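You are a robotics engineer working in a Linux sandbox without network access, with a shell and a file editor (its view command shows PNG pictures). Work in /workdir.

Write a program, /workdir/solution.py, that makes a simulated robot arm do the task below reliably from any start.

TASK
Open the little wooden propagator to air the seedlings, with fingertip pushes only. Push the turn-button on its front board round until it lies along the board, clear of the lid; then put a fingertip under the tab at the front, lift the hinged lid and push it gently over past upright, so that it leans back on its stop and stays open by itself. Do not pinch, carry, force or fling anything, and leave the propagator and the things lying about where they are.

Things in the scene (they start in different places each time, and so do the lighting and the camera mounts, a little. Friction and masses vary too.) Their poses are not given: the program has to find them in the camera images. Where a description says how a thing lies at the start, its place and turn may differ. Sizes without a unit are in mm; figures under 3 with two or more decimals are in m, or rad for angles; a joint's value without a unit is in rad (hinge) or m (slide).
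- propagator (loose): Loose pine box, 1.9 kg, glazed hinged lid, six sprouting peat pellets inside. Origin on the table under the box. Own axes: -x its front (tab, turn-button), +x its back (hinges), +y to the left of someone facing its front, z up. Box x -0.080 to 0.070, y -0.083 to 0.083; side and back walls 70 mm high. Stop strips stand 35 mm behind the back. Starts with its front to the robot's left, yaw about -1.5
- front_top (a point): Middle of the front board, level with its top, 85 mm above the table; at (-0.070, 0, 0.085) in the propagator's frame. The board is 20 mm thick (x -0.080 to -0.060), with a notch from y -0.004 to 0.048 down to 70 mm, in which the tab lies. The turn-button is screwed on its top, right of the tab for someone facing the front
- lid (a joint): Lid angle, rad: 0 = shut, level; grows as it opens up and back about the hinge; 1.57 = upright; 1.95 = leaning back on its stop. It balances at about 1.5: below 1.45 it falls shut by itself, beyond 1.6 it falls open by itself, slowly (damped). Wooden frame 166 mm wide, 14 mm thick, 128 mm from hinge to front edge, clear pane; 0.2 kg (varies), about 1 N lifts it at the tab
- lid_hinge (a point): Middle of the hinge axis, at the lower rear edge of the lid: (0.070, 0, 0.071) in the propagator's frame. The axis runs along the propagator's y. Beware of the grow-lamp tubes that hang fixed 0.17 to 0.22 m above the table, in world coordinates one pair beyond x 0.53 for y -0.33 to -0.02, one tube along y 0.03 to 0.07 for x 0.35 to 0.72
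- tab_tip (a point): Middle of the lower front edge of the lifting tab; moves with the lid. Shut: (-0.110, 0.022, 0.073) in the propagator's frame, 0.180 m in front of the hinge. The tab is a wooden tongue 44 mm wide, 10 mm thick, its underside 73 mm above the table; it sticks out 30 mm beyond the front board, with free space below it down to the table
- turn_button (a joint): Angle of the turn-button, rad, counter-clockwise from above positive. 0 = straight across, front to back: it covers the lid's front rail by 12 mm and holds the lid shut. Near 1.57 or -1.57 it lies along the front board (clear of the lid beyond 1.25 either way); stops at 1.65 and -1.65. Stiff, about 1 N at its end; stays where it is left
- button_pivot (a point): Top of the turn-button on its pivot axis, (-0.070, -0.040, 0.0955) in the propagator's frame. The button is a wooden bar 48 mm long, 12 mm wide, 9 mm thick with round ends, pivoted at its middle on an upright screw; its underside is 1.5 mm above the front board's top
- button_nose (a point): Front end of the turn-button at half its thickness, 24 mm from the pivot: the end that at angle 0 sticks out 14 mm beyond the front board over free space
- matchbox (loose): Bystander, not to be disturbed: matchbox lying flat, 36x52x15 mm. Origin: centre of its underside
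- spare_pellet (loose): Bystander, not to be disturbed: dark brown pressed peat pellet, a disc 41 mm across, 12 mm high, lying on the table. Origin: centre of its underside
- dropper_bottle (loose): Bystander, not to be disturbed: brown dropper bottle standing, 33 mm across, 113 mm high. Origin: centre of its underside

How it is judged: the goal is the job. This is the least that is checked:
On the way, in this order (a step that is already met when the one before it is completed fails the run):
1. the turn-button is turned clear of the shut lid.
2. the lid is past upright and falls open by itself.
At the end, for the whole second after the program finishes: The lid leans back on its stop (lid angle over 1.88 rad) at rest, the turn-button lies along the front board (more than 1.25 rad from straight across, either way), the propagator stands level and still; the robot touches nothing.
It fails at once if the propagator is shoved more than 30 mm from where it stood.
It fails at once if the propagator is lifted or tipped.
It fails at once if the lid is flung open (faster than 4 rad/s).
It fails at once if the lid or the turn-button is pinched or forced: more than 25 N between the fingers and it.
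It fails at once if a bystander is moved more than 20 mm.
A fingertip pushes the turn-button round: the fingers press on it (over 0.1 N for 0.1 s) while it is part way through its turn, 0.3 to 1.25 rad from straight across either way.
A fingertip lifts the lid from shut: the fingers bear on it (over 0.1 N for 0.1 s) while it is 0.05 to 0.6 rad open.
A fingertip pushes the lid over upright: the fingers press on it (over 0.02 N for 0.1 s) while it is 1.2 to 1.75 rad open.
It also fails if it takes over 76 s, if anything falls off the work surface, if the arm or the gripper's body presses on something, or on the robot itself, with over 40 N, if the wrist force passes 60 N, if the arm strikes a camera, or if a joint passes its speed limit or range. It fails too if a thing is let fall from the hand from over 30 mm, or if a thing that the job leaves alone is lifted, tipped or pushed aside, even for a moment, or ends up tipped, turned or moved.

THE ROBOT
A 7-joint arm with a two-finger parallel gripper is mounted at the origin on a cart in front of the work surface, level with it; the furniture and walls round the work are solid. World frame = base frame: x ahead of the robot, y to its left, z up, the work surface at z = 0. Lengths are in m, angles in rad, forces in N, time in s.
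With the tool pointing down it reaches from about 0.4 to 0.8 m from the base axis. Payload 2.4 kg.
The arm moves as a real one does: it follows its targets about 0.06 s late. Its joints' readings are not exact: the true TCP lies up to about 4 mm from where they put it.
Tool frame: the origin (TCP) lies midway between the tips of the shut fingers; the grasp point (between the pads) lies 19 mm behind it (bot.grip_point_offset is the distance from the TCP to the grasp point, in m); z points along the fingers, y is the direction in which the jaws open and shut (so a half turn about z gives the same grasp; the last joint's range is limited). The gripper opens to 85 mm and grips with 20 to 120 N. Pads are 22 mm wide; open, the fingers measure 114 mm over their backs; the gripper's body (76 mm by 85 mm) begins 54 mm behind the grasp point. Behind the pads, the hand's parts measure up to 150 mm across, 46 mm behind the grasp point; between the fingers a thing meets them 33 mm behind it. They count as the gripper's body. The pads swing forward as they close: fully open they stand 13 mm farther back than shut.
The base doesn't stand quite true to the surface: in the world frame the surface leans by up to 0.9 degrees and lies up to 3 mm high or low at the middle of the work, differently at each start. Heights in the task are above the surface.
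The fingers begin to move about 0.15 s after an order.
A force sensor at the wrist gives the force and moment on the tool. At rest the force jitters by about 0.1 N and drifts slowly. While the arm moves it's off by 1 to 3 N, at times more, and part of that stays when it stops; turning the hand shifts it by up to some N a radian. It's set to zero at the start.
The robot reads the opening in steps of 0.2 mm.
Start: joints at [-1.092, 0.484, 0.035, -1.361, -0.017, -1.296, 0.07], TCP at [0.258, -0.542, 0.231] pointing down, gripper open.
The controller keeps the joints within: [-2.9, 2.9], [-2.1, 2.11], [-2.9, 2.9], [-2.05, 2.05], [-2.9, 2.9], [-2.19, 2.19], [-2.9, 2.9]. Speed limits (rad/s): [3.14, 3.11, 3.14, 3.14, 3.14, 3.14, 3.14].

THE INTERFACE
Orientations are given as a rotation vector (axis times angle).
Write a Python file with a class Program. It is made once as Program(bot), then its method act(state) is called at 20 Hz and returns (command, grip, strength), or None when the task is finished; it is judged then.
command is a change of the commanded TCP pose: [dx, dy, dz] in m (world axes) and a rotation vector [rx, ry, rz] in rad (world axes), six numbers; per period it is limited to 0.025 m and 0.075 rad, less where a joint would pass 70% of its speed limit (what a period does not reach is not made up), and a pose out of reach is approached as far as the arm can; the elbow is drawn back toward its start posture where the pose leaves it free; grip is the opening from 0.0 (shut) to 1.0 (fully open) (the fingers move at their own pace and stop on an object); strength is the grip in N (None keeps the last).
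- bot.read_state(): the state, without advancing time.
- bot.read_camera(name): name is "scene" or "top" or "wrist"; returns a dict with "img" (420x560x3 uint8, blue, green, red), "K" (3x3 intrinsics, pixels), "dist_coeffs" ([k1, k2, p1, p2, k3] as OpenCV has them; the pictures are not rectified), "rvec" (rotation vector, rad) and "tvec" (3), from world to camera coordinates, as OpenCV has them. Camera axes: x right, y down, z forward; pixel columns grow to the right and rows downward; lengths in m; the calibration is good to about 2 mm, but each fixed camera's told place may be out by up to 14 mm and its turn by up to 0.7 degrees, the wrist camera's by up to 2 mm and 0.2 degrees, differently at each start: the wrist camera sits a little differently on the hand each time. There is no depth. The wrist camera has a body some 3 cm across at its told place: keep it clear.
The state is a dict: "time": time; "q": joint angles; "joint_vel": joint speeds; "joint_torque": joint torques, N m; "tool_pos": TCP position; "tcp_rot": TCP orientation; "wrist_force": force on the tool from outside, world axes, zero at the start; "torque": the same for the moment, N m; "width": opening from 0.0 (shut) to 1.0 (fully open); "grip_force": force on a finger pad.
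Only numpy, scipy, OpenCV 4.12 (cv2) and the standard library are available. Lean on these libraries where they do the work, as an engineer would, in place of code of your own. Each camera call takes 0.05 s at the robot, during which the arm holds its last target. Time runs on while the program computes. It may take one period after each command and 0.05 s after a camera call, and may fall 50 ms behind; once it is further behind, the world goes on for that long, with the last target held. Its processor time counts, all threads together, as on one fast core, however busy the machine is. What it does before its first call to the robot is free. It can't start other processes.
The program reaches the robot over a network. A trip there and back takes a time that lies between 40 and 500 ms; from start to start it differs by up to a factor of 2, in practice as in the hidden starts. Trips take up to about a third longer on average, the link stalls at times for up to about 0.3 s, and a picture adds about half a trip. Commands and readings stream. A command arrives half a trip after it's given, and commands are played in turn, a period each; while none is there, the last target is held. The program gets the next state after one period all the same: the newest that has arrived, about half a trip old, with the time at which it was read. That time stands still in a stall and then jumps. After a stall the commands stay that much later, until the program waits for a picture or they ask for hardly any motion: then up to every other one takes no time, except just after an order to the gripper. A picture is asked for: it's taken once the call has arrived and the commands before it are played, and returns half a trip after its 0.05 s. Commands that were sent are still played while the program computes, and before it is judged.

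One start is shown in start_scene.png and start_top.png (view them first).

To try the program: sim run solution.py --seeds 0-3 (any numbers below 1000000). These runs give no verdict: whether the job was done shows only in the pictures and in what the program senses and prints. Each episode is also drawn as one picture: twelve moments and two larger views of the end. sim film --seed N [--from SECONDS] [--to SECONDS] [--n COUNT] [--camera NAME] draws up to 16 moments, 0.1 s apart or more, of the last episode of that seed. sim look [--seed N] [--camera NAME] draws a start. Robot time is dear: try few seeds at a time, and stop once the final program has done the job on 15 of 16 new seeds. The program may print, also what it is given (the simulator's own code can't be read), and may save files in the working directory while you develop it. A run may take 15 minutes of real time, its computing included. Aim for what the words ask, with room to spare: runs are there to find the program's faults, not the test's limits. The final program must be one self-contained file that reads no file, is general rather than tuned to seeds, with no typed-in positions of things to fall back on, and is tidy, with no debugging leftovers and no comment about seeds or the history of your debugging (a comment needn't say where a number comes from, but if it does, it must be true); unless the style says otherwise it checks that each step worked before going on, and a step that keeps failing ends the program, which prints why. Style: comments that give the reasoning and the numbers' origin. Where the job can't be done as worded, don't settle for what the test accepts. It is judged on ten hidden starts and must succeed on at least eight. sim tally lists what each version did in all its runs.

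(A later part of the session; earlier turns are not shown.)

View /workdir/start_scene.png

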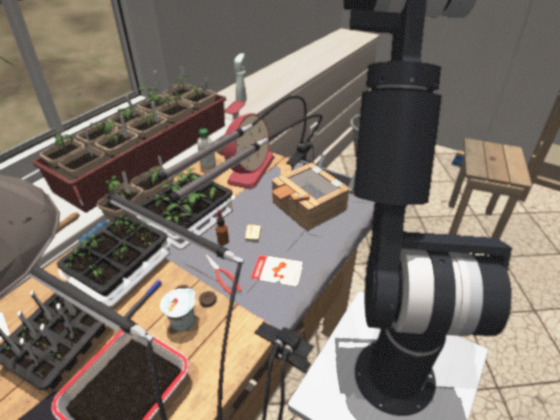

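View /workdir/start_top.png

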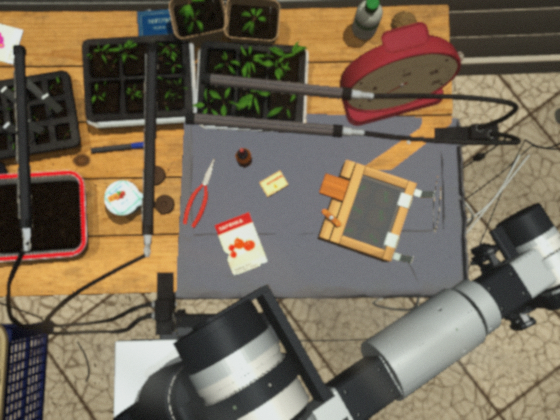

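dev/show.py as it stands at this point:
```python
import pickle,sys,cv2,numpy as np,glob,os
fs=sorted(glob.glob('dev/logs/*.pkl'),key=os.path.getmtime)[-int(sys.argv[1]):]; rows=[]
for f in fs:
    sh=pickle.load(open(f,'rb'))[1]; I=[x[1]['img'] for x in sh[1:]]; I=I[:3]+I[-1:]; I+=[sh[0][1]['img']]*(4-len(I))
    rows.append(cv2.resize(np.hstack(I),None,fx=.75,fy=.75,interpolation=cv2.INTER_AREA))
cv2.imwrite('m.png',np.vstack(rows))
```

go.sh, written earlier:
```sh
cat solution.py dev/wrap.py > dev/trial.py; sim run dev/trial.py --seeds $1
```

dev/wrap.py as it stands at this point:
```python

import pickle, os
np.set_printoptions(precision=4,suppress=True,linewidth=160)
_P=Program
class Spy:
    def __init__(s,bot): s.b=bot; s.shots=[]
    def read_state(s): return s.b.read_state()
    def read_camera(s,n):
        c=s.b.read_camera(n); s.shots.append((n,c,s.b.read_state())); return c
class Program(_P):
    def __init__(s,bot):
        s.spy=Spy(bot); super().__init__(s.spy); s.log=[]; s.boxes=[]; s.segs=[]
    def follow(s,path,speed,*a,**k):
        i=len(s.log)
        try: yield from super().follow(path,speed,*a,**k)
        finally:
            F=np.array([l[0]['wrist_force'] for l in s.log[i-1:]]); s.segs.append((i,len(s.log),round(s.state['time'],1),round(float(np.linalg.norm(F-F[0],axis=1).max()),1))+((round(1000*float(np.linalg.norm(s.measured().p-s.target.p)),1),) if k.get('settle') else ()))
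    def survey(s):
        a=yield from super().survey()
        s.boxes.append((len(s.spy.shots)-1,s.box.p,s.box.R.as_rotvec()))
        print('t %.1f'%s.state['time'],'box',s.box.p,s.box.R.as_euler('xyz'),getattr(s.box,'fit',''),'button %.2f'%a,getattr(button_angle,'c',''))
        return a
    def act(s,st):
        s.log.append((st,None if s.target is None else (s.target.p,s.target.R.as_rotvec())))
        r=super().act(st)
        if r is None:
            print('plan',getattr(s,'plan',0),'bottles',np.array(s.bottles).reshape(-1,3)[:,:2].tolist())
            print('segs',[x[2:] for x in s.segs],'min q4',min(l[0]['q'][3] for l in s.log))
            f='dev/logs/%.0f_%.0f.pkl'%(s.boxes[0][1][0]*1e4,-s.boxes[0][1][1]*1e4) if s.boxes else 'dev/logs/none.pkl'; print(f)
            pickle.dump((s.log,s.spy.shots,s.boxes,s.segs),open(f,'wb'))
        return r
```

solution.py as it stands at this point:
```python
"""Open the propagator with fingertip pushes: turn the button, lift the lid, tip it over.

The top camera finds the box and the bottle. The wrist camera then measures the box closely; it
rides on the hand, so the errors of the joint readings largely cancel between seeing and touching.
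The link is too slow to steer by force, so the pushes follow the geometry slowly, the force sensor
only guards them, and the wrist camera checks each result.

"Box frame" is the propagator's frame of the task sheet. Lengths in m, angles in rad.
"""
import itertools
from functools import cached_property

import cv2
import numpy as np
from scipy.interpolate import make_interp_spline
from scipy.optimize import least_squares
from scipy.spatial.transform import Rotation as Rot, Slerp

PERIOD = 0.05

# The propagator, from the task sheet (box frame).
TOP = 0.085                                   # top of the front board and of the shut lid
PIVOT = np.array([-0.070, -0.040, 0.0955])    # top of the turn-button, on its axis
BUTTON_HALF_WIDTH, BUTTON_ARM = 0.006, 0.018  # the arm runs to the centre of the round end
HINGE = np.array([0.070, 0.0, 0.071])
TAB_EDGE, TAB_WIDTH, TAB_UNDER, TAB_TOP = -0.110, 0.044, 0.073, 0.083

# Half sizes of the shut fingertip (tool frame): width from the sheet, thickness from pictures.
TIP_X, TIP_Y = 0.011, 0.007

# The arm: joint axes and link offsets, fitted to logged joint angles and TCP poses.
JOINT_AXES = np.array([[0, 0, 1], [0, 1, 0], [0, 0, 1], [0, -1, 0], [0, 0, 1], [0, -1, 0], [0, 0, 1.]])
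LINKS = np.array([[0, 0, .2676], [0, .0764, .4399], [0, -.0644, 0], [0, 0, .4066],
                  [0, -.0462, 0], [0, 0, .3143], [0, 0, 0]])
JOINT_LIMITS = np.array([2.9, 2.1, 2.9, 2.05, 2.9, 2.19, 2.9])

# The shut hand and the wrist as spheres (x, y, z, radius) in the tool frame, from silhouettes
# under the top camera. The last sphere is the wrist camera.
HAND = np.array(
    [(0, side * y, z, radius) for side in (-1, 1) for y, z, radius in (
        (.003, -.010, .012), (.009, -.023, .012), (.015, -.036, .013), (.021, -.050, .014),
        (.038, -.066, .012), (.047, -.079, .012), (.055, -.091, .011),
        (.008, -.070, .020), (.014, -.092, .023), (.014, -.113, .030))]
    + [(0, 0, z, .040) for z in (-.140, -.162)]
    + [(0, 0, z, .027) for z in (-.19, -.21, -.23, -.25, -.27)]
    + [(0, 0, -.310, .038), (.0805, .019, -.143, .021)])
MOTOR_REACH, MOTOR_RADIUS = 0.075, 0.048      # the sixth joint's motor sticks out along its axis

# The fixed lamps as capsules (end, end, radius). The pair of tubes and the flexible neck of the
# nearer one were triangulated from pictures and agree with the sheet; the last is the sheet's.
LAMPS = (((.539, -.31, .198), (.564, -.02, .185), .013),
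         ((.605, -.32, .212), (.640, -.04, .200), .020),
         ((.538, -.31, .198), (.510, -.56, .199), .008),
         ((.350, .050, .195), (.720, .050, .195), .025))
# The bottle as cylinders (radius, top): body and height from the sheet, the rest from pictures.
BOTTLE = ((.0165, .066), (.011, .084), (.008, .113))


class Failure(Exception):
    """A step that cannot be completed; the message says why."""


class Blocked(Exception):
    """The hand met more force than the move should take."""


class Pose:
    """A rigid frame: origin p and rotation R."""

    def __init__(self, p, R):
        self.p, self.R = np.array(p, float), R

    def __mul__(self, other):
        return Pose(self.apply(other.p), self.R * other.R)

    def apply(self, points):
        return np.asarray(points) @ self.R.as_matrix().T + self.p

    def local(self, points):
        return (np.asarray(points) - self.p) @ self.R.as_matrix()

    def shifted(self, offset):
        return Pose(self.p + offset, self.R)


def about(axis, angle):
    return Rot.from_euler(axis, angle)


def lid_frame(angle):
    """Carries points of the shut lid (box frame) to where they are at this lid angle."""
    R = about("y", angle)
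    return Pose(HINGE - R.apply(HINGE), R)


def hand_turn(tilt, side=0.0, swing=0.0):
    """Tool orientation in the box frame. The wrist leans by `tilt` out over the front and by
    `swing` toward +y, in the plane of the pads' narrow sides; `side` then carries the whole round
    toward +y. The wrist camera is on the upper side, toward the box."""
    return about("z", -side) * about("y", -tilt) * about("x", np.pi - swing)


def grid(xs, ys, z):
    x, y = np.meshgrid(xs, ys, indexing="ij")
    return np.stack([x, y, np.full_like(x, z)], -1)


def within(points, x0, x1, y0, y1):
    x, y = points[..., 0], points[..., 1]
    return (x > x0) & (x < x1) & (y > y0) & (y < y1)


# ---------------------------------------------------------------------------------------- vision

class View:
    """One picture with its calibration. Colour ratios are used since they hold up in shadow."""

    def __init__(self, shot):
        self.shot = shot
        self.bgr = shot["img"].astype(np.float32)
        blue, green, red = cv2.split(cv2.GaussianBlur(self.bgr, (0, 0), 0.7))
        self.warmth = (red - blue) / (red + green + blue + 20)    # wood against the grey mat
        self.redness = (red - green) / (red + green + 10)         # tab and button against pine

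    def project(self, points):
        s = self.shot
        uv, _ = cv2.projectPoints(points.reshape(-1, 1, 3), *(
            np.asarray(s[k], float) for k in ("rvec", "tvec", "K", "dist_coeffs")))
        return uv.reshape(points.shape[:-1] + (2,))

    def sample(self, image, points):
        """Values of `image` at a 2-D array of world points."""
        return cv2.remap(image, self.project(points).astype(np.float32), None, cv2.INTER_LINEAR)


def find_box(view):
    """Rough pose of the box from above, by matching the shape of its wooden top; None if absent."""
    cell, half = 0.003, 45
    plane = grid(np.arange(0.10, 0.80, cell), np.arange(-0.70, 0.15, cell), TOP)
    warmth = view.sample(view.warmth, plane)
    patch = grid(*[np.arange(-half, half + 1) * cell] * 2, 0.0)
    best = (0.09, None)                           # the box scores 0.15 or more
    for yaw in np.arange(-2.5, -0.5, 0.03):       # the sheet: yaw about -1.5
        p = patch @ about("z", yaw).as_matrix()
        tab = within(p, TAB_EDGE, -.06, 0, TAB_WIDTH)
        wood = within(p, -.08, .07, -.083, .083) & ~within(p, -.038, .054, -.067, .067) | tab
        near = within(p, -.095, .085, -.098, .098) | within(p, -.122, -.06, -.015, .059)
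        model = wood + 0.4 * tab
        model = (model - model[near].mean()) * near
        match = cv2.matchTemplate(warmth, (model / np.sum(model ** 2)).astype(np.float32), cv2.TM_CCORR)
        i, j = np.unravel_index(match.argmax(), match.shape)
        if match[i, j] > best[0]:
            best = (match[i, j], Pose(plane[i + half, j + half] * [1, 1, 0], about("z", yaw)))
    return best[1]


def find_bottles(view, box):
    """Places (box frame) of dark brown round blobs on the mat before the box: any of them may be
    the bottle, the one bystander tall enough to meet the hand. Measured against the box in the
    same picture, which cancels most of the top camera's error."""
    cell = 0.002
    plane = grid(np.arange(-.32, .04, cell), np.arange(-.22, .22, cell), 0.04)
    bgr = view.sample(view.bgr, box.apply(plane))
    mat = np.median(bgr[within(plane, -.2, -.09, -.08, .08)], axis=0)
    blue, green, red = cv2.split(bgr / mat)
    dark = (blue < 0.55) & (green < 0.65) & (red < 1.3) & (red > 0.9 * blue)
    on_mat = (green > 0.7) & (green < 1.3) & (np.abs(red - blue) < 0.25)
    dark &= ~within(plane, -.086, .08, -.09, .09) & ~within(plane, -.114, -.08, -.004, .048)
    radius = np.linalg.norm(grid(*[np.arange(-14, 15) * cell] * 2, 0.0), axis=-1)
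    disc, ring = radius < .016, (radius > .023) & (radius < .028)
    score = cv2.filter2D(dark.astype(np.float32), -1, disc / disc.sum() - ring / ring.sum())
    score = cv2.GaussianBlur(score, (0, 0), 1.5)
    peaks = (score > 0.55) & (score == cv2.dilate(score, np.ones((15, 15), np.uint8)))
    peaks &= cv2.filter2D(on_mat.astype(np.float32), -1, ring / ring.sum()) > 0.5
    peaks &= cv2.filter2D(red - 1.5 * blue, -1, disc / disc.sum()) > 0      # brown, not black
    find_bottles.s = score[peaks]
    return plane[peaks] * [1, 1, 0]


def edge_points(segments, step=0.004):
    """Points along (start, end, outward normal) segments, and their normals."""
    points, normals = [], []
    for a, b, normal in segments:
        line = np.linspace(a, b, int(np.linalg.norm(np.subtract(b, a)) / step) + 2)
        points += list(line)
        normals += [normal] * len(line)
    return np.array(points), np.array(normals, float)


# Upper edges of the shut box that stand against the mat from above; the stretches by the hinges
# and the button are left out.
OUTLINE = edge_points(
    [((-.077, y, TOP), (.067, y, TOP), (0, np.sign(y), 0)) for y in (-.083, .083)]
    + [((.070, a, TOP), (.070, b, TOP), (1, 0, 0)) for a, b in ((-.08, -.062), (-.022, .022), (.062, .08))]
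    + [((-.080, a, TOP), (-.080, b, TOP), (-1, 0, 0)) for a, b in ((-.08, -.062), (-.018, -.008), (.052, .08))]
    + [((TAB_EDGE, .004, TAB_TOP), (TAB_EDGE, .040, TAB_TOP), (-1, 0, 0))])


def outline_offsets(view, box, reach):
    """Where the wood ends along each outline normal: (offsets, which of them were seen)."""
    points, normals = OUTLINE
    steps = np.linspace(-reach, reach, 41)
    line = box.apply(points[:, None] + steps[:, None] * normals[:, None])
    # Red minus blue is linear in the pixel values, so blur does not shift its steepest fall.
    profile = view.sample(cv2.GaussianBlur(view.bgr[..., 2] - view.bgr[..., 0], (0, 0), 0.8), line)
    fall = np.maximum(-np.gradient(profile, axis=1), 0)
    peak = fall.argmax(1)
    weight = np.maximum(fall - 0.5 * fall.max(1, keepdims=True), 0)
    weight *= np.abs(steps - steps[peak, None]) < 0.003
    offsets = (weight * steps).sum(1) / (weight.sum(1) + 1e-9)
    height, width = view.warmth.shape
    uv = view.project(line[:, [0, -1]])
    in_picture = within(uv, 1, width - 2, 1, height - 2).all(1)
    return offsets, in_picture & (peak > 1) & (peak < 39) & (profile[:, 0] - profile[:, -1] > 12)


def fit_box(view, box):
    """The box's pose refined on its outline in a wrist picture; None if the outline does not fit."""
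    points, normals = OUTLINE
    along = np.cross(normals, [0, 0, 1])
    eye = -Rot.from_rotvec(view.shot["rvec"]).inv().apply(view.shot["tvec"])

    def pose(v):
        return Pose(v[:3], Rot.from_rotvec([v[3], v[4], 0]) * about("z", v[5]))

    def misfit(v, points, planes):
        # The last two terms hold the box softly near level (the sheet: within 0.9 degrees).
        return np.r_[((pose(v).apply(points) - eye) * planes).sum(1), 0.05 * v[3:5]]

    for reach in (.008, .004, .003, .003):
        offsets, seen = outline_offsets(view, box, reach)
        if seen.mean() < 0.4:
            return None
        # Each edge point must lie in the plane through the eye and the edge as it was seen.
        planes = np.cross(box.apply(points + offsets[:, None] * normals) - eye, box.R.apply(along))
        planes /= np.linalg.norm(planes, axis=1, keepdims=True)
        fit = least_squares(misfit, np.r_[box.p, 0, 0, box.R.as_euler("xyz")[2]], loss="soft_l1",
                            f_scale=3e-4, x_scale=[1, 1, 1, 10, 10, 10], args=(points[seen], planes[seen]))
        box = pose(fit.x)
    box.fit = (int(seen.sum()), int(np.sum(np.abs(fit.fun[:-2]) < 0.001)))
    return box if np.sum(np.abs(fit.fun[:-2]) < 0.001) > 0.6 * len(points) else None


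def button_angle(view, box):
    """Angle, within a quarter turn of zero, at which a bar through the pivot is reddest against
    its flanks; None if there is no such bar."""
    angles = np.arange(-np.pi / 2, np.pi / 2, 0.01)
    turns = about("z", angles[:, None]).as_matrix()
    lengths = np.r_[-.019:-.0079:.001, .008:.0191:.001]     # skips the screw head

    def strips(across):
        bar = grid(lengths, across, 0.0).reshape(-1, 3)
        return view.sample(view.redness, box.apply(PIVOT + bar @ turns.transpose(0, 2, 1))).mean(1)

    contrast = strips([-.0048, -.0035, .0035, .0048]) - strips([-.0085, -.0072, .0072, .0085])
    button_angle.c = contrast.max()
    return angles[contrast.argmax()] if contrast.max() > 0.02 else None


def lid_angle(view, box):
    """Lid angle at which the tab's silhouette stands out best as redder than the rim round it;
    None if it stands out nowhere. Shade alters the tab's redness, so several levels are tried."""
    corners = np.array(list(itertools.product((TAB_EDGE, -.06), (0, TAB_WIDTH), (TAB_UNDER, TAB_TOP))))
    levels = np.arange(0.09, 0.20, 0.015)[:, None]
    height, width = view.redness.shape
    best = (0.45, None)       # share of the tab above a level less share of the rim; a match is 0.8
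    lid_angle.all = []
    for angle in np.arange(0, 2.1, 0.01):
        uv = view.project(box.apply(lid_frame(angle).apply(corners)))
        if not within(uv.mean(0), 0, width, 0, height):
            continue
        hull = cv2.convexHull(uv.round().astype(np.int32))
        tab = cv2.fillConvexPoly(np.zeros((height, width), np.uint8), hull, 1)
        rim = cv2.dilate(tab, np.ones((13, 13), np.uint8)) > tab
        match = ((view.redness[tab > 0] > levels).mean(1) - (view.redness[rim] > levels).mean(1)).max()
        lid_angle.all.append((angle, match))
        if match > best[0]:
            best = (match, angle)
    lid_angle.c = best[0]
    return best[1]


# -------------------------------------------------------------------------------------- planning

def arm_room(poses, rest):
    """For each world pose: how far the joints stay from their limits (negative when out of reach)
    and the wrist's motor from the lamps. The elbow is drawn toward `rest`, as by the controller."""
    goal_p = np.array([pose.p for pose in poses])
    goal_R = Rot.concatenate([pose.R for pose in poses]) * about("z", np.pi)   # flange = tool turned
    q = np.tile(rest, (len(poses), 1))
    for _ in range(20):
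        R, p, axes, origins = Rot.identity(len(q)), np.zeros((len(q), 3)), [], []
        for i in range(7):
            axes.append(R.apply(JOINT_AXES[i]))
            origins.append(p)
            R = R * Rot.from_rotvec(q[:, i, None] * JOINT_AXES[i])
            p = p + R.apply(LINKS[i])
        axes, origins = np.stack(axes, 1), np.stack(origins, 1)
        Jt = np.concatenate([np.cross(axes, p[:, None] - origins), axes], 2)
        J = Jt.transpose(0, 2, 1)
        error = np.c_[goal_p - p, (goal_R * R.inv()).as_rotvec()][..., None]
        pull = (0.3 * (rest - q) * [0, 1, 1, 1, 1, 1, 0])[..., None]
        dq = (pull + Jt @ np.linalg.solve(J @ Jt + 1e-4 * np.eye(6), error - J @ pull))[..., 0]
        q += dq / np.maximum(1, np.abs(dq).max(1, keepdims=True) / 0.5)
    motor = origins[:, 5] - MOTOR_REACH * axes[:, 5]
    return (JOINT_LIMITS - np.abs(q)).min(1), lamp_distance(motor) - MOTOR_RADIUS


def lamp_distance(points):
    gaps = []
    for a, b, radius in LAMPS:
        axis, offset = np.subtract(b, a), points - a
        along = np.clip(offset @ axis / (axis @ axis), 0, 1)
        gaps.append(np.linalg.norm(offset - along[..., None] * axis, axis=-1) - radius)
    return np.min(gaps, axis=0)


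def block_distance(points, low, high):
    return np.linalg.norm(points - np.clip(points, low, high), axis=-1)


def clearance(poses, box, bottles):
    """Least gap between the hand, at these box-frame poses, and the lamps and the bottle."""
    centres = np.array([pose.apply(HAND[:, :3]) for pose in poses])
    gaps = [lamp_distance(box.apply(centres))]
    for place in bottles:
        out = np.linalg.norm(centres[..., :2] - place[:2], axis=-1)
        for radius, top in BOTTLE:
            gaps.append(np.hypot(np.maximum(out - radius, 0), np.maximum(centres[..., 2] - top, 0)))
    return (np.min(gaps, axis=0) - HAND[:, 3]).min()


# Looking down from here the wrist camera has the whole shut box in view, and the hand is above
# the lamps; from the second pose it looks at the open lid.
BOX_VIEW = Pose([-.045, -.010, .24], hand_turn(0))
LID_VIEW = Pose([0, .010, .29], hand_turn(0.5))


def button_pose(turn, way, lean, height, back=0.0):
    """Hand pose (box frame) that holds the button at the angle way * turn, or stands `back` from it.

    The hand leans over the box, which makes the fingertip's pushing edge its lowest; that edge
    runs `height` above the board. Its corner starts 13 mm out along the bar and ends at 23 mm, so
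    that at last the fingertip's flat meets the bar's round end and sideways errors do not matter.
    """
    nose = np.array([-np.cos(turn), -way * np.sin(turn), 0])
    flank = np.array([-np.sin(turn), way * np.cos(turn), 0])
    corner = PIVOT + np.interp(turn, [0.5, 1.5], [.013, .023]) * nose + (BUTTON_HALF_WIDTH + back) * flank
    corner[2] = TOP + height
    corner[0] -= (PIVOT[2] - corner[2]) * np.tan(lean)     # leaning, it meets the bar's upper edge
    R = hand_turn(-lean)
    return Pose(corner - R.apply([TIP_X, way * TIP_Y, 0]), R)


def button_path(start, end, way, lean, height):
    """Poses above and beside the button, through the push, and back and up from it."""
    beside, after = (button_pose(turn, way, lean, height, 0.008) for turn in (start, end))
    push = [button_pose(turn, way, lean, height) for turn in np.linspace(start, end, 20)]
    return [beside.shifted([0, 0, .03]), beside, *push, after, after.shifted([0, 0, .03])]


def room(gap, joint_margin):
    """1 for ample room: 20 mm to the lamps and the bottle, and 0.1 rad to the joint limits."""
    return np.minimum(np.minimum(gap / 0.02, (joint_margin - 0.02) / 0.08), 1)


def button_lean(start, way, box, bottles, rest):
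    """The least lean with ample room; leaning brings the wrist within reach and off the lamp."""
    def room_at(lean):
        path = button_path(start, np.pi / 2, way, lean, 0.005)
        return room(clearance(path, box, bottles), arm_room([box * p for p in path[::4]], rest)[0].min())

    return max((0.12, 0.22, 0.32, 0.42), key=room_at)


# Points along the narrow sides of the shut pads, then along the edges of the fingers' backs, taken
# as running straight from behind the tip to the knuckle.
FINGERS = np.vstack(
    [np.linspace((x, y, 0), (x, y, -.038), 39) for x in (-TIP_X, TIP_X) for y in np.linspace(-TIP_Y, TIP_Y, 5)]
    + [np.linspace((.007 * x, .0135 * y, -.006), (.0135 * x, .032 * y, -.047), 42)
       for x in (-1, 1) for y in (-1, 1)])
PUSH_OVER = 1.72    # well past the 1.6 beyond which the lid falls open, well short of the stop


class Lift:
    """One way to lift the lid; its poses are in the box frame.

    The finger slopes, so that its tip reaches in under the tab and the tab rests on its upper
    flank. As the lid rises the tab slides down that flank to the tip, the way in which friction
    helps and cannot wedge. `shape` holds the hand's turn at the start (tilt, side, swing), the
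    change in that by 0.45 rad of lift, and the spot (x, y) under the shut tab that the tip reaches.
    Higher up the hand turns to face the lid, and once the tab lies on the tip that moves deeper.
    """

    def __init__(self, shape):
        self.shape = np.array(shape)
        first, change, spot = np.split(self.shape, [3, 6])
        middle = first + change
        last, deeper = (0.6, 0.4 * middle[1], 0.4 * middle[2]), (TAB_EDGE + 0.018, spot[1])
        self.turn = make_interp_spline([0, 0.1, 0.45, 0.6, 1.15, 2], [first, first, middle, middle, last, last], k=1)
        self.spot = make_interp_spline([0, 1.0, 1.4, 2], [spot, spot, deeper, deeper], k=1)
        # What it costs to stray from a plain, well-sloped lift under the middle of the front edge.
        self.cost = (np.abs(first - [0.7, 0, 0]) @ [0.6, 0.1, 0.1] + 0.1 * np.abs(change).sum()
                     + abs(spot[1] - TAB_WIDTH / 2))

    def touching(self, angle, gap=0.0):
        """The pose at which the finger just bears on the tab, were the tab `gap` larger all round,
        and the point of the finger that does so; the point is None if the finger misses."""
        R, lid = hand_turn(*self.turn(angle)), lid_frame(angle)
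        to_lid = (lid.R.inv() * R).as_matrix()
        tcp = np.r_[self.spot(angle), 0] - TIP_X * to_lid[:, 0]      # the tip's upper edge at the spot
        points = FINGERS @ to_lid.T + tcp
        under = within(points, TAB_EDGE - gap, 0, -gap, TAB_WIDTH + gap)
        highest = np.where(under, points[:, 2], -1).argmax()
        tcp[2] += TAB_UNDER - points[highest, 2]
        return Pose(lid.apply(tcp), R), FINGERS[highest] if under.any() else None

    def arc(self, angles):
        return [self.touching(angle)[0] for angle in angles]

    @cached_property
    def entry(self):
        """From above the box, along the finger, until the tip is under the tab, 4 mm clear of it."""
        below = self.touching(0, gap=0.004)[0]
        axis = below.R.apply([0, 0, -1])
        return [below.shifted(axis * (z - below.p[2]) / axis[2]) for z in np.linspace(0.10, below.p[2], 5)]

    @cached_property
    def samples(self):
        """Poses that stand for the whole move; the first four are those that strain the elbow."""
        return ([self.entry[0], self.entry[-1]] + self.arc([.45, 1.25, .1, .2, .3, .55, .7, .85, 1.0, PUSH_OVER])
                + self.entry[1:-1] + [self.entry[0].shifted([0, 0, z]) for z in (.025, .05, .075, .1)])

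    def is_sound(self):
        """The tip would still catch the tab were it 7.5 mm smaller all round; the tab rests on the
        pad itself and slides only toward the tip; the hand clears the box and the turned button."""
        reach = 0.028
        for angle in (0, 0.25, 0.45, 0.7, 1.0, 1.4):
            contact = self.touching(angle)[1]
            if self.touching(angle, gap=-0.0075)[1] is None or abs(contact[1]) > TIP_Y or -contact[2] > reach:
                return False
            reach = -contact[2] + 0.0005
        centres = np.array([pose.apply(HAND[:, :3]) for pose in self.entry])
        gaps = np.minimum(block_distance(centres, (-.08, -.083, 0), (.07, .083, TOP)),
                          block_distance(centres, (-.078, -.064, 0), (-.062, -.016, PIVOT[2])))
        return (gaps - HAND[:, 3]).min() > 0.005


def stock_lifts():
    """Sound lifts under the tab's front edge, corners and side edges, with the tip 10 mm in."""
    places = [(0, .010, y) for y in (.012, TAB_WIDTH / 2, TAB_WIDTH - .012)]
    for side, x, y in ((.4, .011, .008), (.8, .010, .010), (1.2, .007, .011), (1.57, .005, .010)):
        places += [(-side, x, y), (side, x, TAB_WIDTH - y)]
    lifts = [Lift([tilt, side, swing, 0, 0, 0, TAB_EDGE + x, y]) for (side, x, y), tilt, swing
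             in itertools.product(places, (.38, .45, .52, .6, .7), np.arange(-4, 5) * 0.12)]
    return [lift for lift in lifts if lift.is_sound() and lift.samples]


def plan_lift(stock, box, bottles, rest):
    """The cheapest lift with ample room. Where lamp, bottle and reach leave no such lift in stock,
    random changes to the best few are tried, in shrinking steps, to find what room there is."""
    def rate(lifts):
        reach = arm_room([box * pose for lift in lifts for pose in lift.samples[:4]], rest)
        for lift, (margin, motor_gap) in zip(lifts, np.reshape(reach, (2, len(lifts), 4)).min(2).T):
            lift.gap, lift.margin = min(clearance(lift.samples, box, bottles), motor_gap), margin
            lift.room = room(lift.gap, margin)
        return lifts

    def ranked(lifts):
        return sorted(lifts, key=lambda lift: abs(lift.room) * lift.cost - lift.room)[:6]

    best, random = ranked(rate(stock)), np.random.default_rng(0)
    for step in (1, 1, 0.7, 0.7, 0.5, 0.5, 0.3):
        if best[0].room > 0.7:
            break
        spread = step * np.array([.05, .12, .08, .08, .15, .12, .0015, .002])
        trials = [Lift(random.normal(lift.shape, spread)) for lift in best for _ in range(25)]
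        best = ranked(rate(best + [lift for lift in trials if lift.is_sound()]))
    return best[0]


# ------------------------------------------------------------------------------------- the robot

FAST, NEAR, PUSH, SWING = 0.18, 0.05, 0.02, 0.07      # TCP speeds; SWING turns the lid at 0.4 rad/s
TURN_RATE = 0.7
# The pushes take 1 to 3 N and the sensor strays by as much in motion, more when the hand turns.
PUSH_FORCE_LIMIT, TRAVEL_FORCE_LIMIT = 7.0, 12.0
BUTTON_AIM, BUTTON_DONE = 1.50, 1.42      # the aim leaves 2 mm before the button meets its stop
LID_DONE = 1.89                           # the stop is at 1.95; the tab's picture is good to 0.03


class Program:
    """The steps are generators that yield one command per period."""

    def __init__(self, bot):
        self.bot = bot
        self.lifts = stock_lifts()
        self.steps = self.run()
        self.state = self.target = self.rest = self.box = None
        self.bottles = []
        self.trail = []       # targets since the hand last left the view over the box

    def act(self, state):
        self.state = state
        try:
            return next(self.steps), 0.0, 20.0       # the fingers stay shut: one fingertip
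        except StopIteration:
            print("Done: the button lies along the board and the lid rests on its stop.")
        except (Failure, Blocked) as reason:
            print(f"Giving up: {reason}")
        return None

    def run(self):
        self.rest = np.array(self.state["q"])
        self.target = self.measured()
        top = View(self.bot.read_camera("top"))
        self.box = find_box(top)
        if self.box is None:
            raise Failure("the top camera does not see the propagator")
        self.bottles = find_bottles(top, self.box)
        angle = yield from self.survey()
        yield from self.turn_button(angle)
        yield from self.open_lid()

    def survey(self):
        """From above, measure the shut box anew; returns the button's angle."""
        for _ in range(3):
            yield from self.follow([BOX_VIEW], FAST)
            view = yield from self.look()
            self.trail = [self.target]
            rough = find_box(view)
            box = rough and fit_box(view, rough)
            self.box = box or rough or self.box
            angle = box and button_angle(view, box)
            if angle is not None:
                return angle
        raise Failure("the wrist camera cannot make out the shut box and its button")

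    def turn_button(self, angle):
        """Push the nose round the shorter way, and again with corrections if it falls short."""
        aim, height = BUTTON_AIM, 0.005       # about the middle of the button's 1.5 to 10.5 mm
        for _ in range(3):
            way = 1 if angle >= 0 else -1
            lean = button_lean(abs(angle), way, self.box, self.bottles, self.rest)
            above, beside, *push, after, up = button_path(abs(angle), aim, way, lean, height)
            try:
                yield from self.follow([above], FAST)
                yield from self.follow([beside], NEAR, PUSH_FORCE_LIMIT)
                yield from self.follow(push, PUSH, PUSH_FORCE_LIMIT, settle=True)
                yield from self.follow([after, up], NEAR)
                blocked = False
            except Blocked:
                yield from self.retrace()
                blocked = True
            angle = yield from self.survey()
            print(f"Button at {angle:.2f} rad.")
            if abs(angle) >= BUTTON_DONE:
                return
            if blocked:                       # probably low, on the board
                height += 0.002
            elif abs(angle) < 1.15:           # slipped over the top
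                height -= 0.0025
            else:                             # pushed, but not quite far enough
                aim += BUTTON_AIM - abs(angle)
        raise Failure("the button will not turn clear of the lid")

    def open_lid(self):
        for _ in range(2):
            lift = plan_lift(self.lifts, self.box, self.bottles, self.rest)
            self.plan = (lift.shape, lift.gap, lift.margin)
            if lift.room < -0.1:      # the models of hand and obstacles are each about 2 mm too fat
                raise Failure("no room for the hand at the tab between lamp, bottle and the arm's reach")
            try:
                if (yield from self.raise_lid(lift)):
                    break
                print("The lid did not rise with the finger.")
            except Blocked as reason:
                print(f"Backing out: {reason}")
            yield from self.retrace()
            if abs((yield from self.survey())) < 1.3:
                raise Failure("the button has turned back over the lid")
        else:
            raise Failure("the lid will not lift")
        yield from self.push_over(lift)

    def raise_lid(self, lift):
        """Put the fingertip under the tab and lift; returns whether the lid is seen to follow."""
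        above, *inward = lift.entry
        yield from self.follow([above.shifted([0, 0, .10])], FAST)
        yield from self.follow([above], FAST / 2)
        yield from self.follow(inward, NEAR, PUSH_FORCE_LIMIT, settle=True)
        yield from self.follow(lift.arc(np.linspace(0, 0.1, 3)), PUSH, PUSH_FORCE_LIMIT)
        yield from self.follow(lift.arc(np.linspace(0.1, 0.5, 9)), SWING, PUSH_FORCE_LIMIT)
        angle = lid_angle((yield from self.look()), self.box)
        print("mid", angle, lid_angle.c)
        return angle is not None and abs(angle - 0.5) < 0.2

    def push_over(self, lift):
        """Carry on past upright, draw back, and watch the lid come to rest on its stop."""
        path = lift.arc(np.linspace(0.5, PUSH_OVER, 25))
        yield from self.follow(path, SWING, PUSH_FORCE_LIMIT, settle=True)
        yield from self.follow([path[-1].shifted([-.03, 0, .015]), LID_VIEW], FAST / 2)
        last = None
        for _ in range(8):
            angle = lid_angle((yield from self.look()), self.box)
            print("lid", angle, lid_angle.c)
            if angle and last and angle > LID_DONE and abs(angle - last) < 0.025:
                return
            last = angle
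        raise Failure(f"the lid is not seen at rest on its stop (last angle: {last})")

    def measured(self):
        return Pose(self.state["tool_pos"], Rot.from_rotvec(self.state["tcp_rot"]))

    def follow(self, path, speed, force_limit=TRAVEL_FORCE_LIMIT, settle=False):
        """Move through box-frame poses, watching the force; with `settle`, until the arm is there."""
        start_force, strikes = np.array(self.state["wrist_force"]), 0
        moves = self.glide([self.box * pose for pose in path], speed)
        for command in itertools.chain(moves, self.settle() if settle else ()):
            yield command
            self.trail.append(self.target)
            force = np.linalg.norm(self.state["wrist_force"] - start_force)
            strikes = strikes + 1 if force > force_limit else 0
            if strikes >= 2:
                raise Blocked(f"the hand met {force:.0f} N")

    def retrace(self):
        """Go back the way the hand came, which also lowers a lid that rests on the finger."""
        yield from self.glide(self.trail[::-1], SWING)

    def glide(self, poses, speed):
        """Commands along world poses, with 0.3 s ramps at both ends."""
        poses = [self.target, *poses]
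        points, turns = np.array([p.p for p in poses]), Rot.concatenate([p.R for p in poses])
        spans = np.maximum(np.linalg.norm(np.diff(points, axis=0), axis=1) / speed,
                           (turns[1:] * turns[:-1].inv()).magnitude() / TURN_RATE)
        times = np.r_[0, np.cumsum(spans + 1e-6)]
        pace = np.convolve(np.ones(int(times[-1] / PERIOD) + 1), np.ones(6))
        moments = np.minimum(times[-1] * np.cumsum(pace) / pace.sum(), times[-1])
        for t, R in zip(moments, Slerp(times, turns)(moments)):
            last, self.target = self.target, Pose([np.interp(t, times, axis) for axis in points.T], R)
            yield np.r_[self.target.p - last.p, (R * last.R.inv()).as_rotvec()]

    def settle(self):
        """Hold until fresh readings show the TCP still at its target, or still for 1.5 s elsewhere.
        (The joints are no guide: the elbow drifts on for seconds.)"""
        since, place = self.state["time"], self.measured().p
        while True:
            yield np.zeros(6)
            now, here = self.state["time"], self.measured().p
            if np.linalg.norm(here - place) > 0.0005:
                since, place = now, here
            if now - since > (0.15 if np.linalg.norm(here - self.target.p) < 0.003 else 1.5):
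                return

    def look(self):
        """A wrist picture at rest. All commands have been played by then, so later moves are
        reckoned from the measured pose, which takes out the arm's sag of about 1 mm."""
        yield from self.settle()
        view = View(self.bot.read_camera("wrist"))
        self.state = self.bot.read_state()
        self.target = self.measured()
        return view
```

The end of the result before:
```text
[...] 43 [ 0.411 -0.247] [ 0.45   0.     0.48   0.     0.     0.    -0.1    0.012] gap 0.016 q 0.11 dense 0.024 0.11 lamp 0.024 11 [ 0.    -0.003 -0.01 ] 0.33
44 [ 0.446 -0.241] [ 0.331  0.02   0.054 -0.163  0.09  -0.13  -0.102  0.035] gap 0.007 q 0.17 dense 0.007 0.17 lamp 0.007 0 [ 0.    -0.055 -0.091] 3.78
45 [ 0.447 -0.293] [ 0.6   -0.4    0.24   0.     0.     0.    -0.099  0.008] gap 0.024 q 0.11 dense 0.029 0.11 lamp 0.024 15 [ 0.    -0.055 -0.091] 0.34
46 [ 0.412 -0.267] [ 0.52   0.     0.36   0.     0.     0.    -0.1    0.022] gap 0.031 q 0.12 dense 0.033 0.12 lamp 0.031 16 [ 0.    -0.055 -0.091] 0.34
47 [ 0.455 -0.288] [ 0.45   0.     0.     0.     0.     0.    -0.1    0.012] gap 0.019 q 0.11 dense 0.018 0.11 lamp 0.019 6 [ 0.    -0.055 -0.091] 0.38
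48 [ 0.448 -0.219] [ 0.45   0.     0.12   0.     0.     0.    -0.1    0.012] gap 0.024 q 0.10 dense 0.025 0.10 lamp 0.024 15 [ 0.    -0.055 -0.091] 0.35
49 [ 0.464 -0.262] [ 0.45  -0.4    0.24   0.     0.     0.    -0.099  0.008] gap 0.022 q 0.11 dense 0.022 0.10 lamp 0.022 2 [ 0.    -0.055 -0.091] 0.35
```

```bash
cd /workdir; python3 - <<'E'
s=open('solution.py').read()
def rep(a,b):
    global s
    assert s.count(a)==1,a
    s=s.replace(a,b)
def cut(a,b,new):
    global s
    i=s.index(a); j=s.index(b,i) if b else len(s)
    s=s[:i]+new+s[j:]
rep("best = (0.45, None)       #","best = (0.55, None)       #")
cut("# Looking down from here","LID_VIEW =","""# From the first pose the wrist camera has the whole shut box in view, from the second the open
# lid. Both keep the hand above the lamps and above the lid at any angle (0.252).
BOX_VIEW = Pose([-.050, -.010, .26], hand_turn(0))
""")
rep('''the hand clears the box and the turned button."""''','''the hand clears the box, the turned button and
        the flat things on the table (15 mm high at most)."""''')
cut("        gaps = np.minimum(block_distance(centres, (-.08,","        return (gaps - HAND","""        gaps = np.min([block_distance(centres, (-.08, -.083, 0), (.07, .083, TOP)),
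                       block_distance(centres, (-.078, -.064, 0), (-.062, -.016, PIVOT[2])),
                       centres[..., 2] - 0.017], axis=0)
""")
cut("    def open_lid","    def measured",'''    def open_lid(self):
        for _ in range(2):
            lift = plan_lift(self.lifts, self.box, self.bottles, self.rest)
            self.plan = (lift.shape, lift.gap, lift.margin)
            if lift.room < 0:
                raise Failure("no room for the hand at the tab between lamp, bottle and the arm's reach")
            try:
                if not (yield from self.raise_lid(lift)):
                    print("The lid did not rise with the finger.")
                    yield from self.retrace()
                elif (yield from self.push_over(lift)):
                    return
                else:
                    print("The lid is not seen at rest on its stop.")
            except Blocked as reason:
                print(f"Backing out: {reason}.")
                yield from self.retrace()
            if abs((yield from self.survey())) < 1.3:
                raise Failure("the button has turned back over the lid")
        raise Failure("the lid will not open")

    def raise_lid(self, lift):
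        """Put the fingertip under the tab and lift; returns whether the lid is seen to follow."""
        above, *inward = lift.entry
        yield from self.follow([above.shifted([0, 0, .11])], FAST)
        # The elbow takes some 4 s to drift to where it has most reach: give it that when needed.
        yield from self.follow([above], NEAR if lift.margin > 0.1 else NEAR / 2, PUSH_FORCE_LIMIT)
        yield from self.follow(inward, NEAR, PUSH_FORCE_LIMIT, arrive=True)
        yield from self.follow(lift.arc(np.linspace(0, 0.1, 3)), PUSH, PUSH_FORCE_LIMIT)
        yield from self.follow(lift.arc(np.linspace(0.1, 0.5, 9)), SWING, PUSH_FORCE_LIMIT)
        angle = lid_angle((yield from self.look()), self.box)
        print("mid", angle, lid_angle.c)
        return angle is not None and angle > 0.3

    def push_over(self, lift):
        """Carry on past upright and draw back; returns whether the lid comes to rest on its stop."""
        path = lift.arc(np.linspace(0.5, PUSH_OVER, 25))
        yield from self.follow(path, SWING, PUSH_FORCE_LIMIT, arrive=True)
        yield from self.follow([path[-1].shifted([-.03, 0, .015]), LID_VIEW], FAST / 2)
        last = None
        for _ in range(6):
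            angle = lid_angle((yield from self.look()), self.box)
            print("lid", angle, lid_angle.c)
            if angle and last and angle > LID_DONE and abs(angle - last) < 0.025:
                return True
            last = angle
        return False

''')
rep('''force_limit=TRAVEL_FORCE_LIMIT, settle=False):
        """Move through box-frame poses, watching the force; with `settle`, until the arm is there."""''','''force_limit=TRAVEL_FORCE_LIMIT, arrive=False):
        """Move through box-frame poses, watching the force; with `arrive`, until the arm is there."""''')
rep("self.settle() if settle else ()","self.arrive() if arrive else ()")
rep("PUSH, PUSH_FORCE_LIMIT, settle=True)","PUSH, PUSH_FORCE_LIMIT, arrive=True)")
cut("    def settle","    def look",'''    def settle(self):
        """Hold until fresh readings show the TCP still at its target (True) or still for 1.5 s
        elsewhere (False). The joints are no guide, since the elbow drifts on for seconds."""
        since, place = self.state["time"], self.measured().p
        while True:
            yield np.zeros(6)
            now, here = self.state["time"], self.measured().p
            if np.linalg.norm(here - place) > 0.0005:
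                since, place = now, here
            there = np.linalg.norm(here - self.target.p) < 0.003
            if now - since > (0.15 if there else 1.5):
                return there

    def arrive(self):
        """Settle, and make up once for what the controller left out near a joint limit."""
        goal = self.target
        if not (yield from self.settle()):
            self.target = self.measured()
            yield from self.glide([goal], PUSH)
            if not (yield from self.settle()):
                self.target = self.measured()
                raise Blocked("the arm stops short of its target")

''')
open('solution.py','w').write(s)
s=open('dev/wrap.py').read()
rep("k.get('settle')","k.get('arrive')")
rep("    def survey(s):","""    def turn_button(s,a):
        print('lean',button_lean(abs(a),1 if a>=0 else -1,s.box,s.bottles,s.rest)); yield from super().turn_button(a)
    def survey(s):""")
open('dev/wrap.py','w').write(s)
E
sh dev/go.sh 19; sh dev/go.sh 33; sh dev/go.sh 100-103; python3 dev/show.py 6
```

View /workdir/m.png

```text
seed 19: ran (36.93 s, 3.7 s of it while the program computed)
  peaks (forces smoothed over 0.04 s; joint_speed as a share of its limit): {'wrist_N': 3.46, 'joint_speed': 0.25}
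  printed:
    t 4.3 box [ 0.4566 -0.3733 -0.0039] [ 0.0011 -0.0031 -1.9656] (92, 92) button -0.18 0.107844345
    lean 0.42
    t 12.7 box [ 0.4564 -0.3734 -0.0042] [ 0.0011 -0.0067 -1.9662] (122, 122) button -1.55 0.10095065
    Button at -1.55 rad.
    mid 0.5 0.9484009609555512
    lid 1.97 0.8843302878813998
    lid 1.97 0.8891726289275506
    Done: the button lies along the board and the lid rests on its stop.
    plan (array([ 0.4768, -0.9828,  0.0962,  0.0014, -0.2275, -0.0932, -0.0998,  0.0076]), np.float64(0.010971770689177446), np.float64(0.06526290340414587)) bottles [[-0.24799999999999994, -0.05999999999999986]]
    segs [(3.0, 2.4), (5.7, 1.9), (6.5, 1.5), (9.1, 3.6, 0.3), (10.1, 1.7), (11.2, 1.6), (17.0, 1.7), (21.7, 1.8), (24.2, 1.0, 0.1), (25.9, 1.5), (27.3, 1.4), (32.2, 2.5, 1.4), (33.7, 2.0)] min q4 -2.0106225939681788
    dev/logs/4566_3733.pkl
seed 19 drawn, picture: /workdir/pics/film_12_19.png
1 run
seed 33: ran (36.83 s, 3.43 s of it while the program computed)
  peaks (forces smoothed over 0.04 s; joint_speed as a share of its limit): {'wrist_N': 3.83, 'joint_speed': 0.31}
  printed:
    t 3.8 box [ 0.4642 -0.3377 -0.0041] [-0.009  -0.0168 -1.7749] (129, 129) button 0.09 0.10568857
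    lean 0.42
    t 12.1 box [ 0.4642 -0.3379 -0.0041] [-0.0078 -0.0168 -1.7706] (128, 128) button -1.51 0.09203521
    Button at -1.51 rad.
    mid 0.51 0.7542483022071308
    lid 1.97 0.921841846504166
    lid 1.97 0.92241103048488
    Done: the button lies along the board and the lid rests on its stop.
    plan (array([ 0.4967, -0.8261,  0.2286, -0.1495, -0.2927, -0.1296, -0.0998,  0.0069]), np.float64(0.012043491119660094), np.float64(0.06702862441095903)) bottles [[-0.22999999999999993, -0.005999999999999811]]
    segs [(2.5, 1.7), (5.1, 1.7), (6.0, 1.9), (8.6, 4.1, 0.6), (9.7, 4.1), (10.8, 2.1), (16.4, 1.6), (21.1, 0.9), (23.2, 1.1, 0.9), (24.9, 1.2), (26.2, 1.6), (31.6, 2.7, 1.0), (33.0, 1.1)] min q4 -2.000871887883831
    dev/logs/4642_3377.pkl
seed 33 drawn, picture: /workdir/pics/film_13_33.png
1 run
seed 100: ran (29.8 s, 1.02 s of it while the program computed)
  peaks (forces smoothed over 0.04 s; joint_speed as a share of its limit): {'wrist_N': 2.46, 'joint_speed': 0.31}
  printed:
    t 3.1 box [ 0.4023 -0.3685 -0.0028] [-0.0111 -0.0126 -1.4694] (121, 120) button 0.47 0.0992644
    lean 0.12
    t 10.8 box [ 0.4023 -0.3688 -0.0028] [-0.0138 -0.0162 -1.4693] (119, 118) button 1.48 0.08547456
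    Button at 1.48 rad.
    mid 0.49 0.8667462139128443
    lid 1.96 0.8744834710743802
    lid 1.97 0.8633301914520559
    Done: the button lies along the board and the lid rests on its stop.
    plan (array([ 0.52 ,  0.   ,  0.36 ,  0.   ,  0.   ,  0.   , -0.1  ,  0.012]), np.float64(0.020045181163005462), np.float64(0.1955963257986113)) bottles [[-0.26399999999999996, 0.15400000000000033]]
    segs [(2.1, 1.7), (4.4, 1.5), (5.3, 1.7), (7.7, 3.4, 0.4), (8.7, 1.7), (9.9, 2.2), (12.4, 1.8), (14.9, 1.9), (17.1, 1.2, 0.9), (18.8, 1.6), (20.1, 1.5), (24.8, 2.1, 0.4), (26.3, 1.1)] min q4 -1.9115586969664122
    dev/logs/4023_3685.pkl
seed 101: ran (40.23 s, 1.55 s of it while the program computed)
  peaks (forces smoothed over 0.04 s; joint_speed as a share of its limit): {'wrist_N': 2.63, 'joint_speed': 0.34}
  printed:
    t 3.6 box [ 0.3971 -0.3588 -0.0028] [ 0.0068 -0.0254 -1.4545] (119, 119) button -0.20 0.11583917
    lean 0.12
    t 12.0 box [ 0.3969 -0.3593 -0.0027] [ 0.0027 -0.0322 -1.4548] (119, 118) button -1.41 0.08963773
    Button at -1.41 rad.
    t 18.5 box [ 0.3966 -0.3594 -0.0025] [-0.0025 -0.0318 -1.4545] (119, 117) button -1.54 0.10167518
    Button at -1.54 rad.
    mid 0.5 0.8804817201323477
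    lid 1.98 0.7125024379263867
    lid 1.98 0.7189902425589151
    Done: the button lies along the board and the lid rests on its stop.
    plan (array([ 0.4228, -0.038 ,  0.2729,  0.0834, -0.0193,  0.164 , -0.101 ,  0.0127]), np.float64(0.01504806911293649), np.float64(0.09249591221653364)) bottles [[-0.13599999999999984, 0.1220000000000003]]
    segs [(2.3, 2.0), (5.0, 1.5), (5.9, 1.5), (8.6, 2.0, 0.9), (9.7, 2.8), (10.8, 1.7), (13.2, 1.3), (14.1, 1.2), (15.4, 1.8, 0.5), (16.5, 1.9), (17.6, 1.9), (20.2, 1.6), (24.9, 1.8), (27.1, 1.0, 1.4), (28.9, 1.5), (30.3, 1.1), (35.5, 2.5, 0.5), (37.0, 1.3)] min q4 -1.9706472373268553
    dev/logs/3971_3588.pkl
seed 102: ran (29.75 s, 1.06 s of it while the program computed)
  peaks (forces smoothed over 0.04 s; joint_speed as a share of its limit): {'wrist_N': 2.12, 'joint_speed': 0.34}
  printed:
    t 3.7 box [ 0.405 -0.33  -0.008] [-0.0003 -0.0007 -1.5167] (104, 103) button 0.19 0.10097809
    lean 0.22
    t 11.5 box [ 0.4045 -0.33   -0.0077] [-0.0061 -0.001  -1.5156] (130, 128) button -1.56 0.094734766
    Button at -1.56 rad.
    mid 0.51 0.9352500054574854
    lid 1.98 0.8452867303315261
    lid 1.98 0.8463019788467061
    Done: the button lies along the board and the lid rests on its stop.
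    plan (array([ 0.45 ,  0.   ,  0.24 ,  0.   ,  0.   ,  0.   , -0.1  ,  0.012]), np.float64(0.029277366801093763), np.float64(0.13331701405440843)) bottles [[-0.22399999999999992, 0.10800000000000029]]
    segs [(2.4, 1.5), (5.1, 2.0), (6.0, 1.6), (8.6, 2.5, 0.2), (9.6, 2.6), (10.7, 1.8), (12.9, 1.7), (15.3, 1.8), (17.5, 1.4, 1.0), (19.2, 1.3), (20.6, 1.4), (25.2, 2.2, 0.7), (26.7, 1.5)] min q4 -1.9338771328584596
    dev/logs/4050_3300.pkl
seed 103: ran (7.22 s, 0.42 s of it while the program computed)
  peaks (forces smoothed over 0.04 s; joint_speed as a share of its limit): {'wrist_N': 1.56, 'joint_speed': 0.17}
  printed:
    Giving up: the wrist camera cannot make out the shut box and its button
    plan 0 bottles [[-0.26399999999999996, 0.07000000000000026]]
    segs [(2.4, 2.7), (4.1, 0.4), (5.1, 0.2)] min q4 -1.4594938020176391
    dev/logs/none.pkl
seed 100 drawn, picture: /workdir/pics/film_17_100.png
seed 101 drawn, picture: /workdir/pics/film_17_101.png
seed 102 drawn, picture: /workdir/pics/film_17_102.png
seed 103 drawn, picture: /workdir/pics/film_17_103.png
4 run
```

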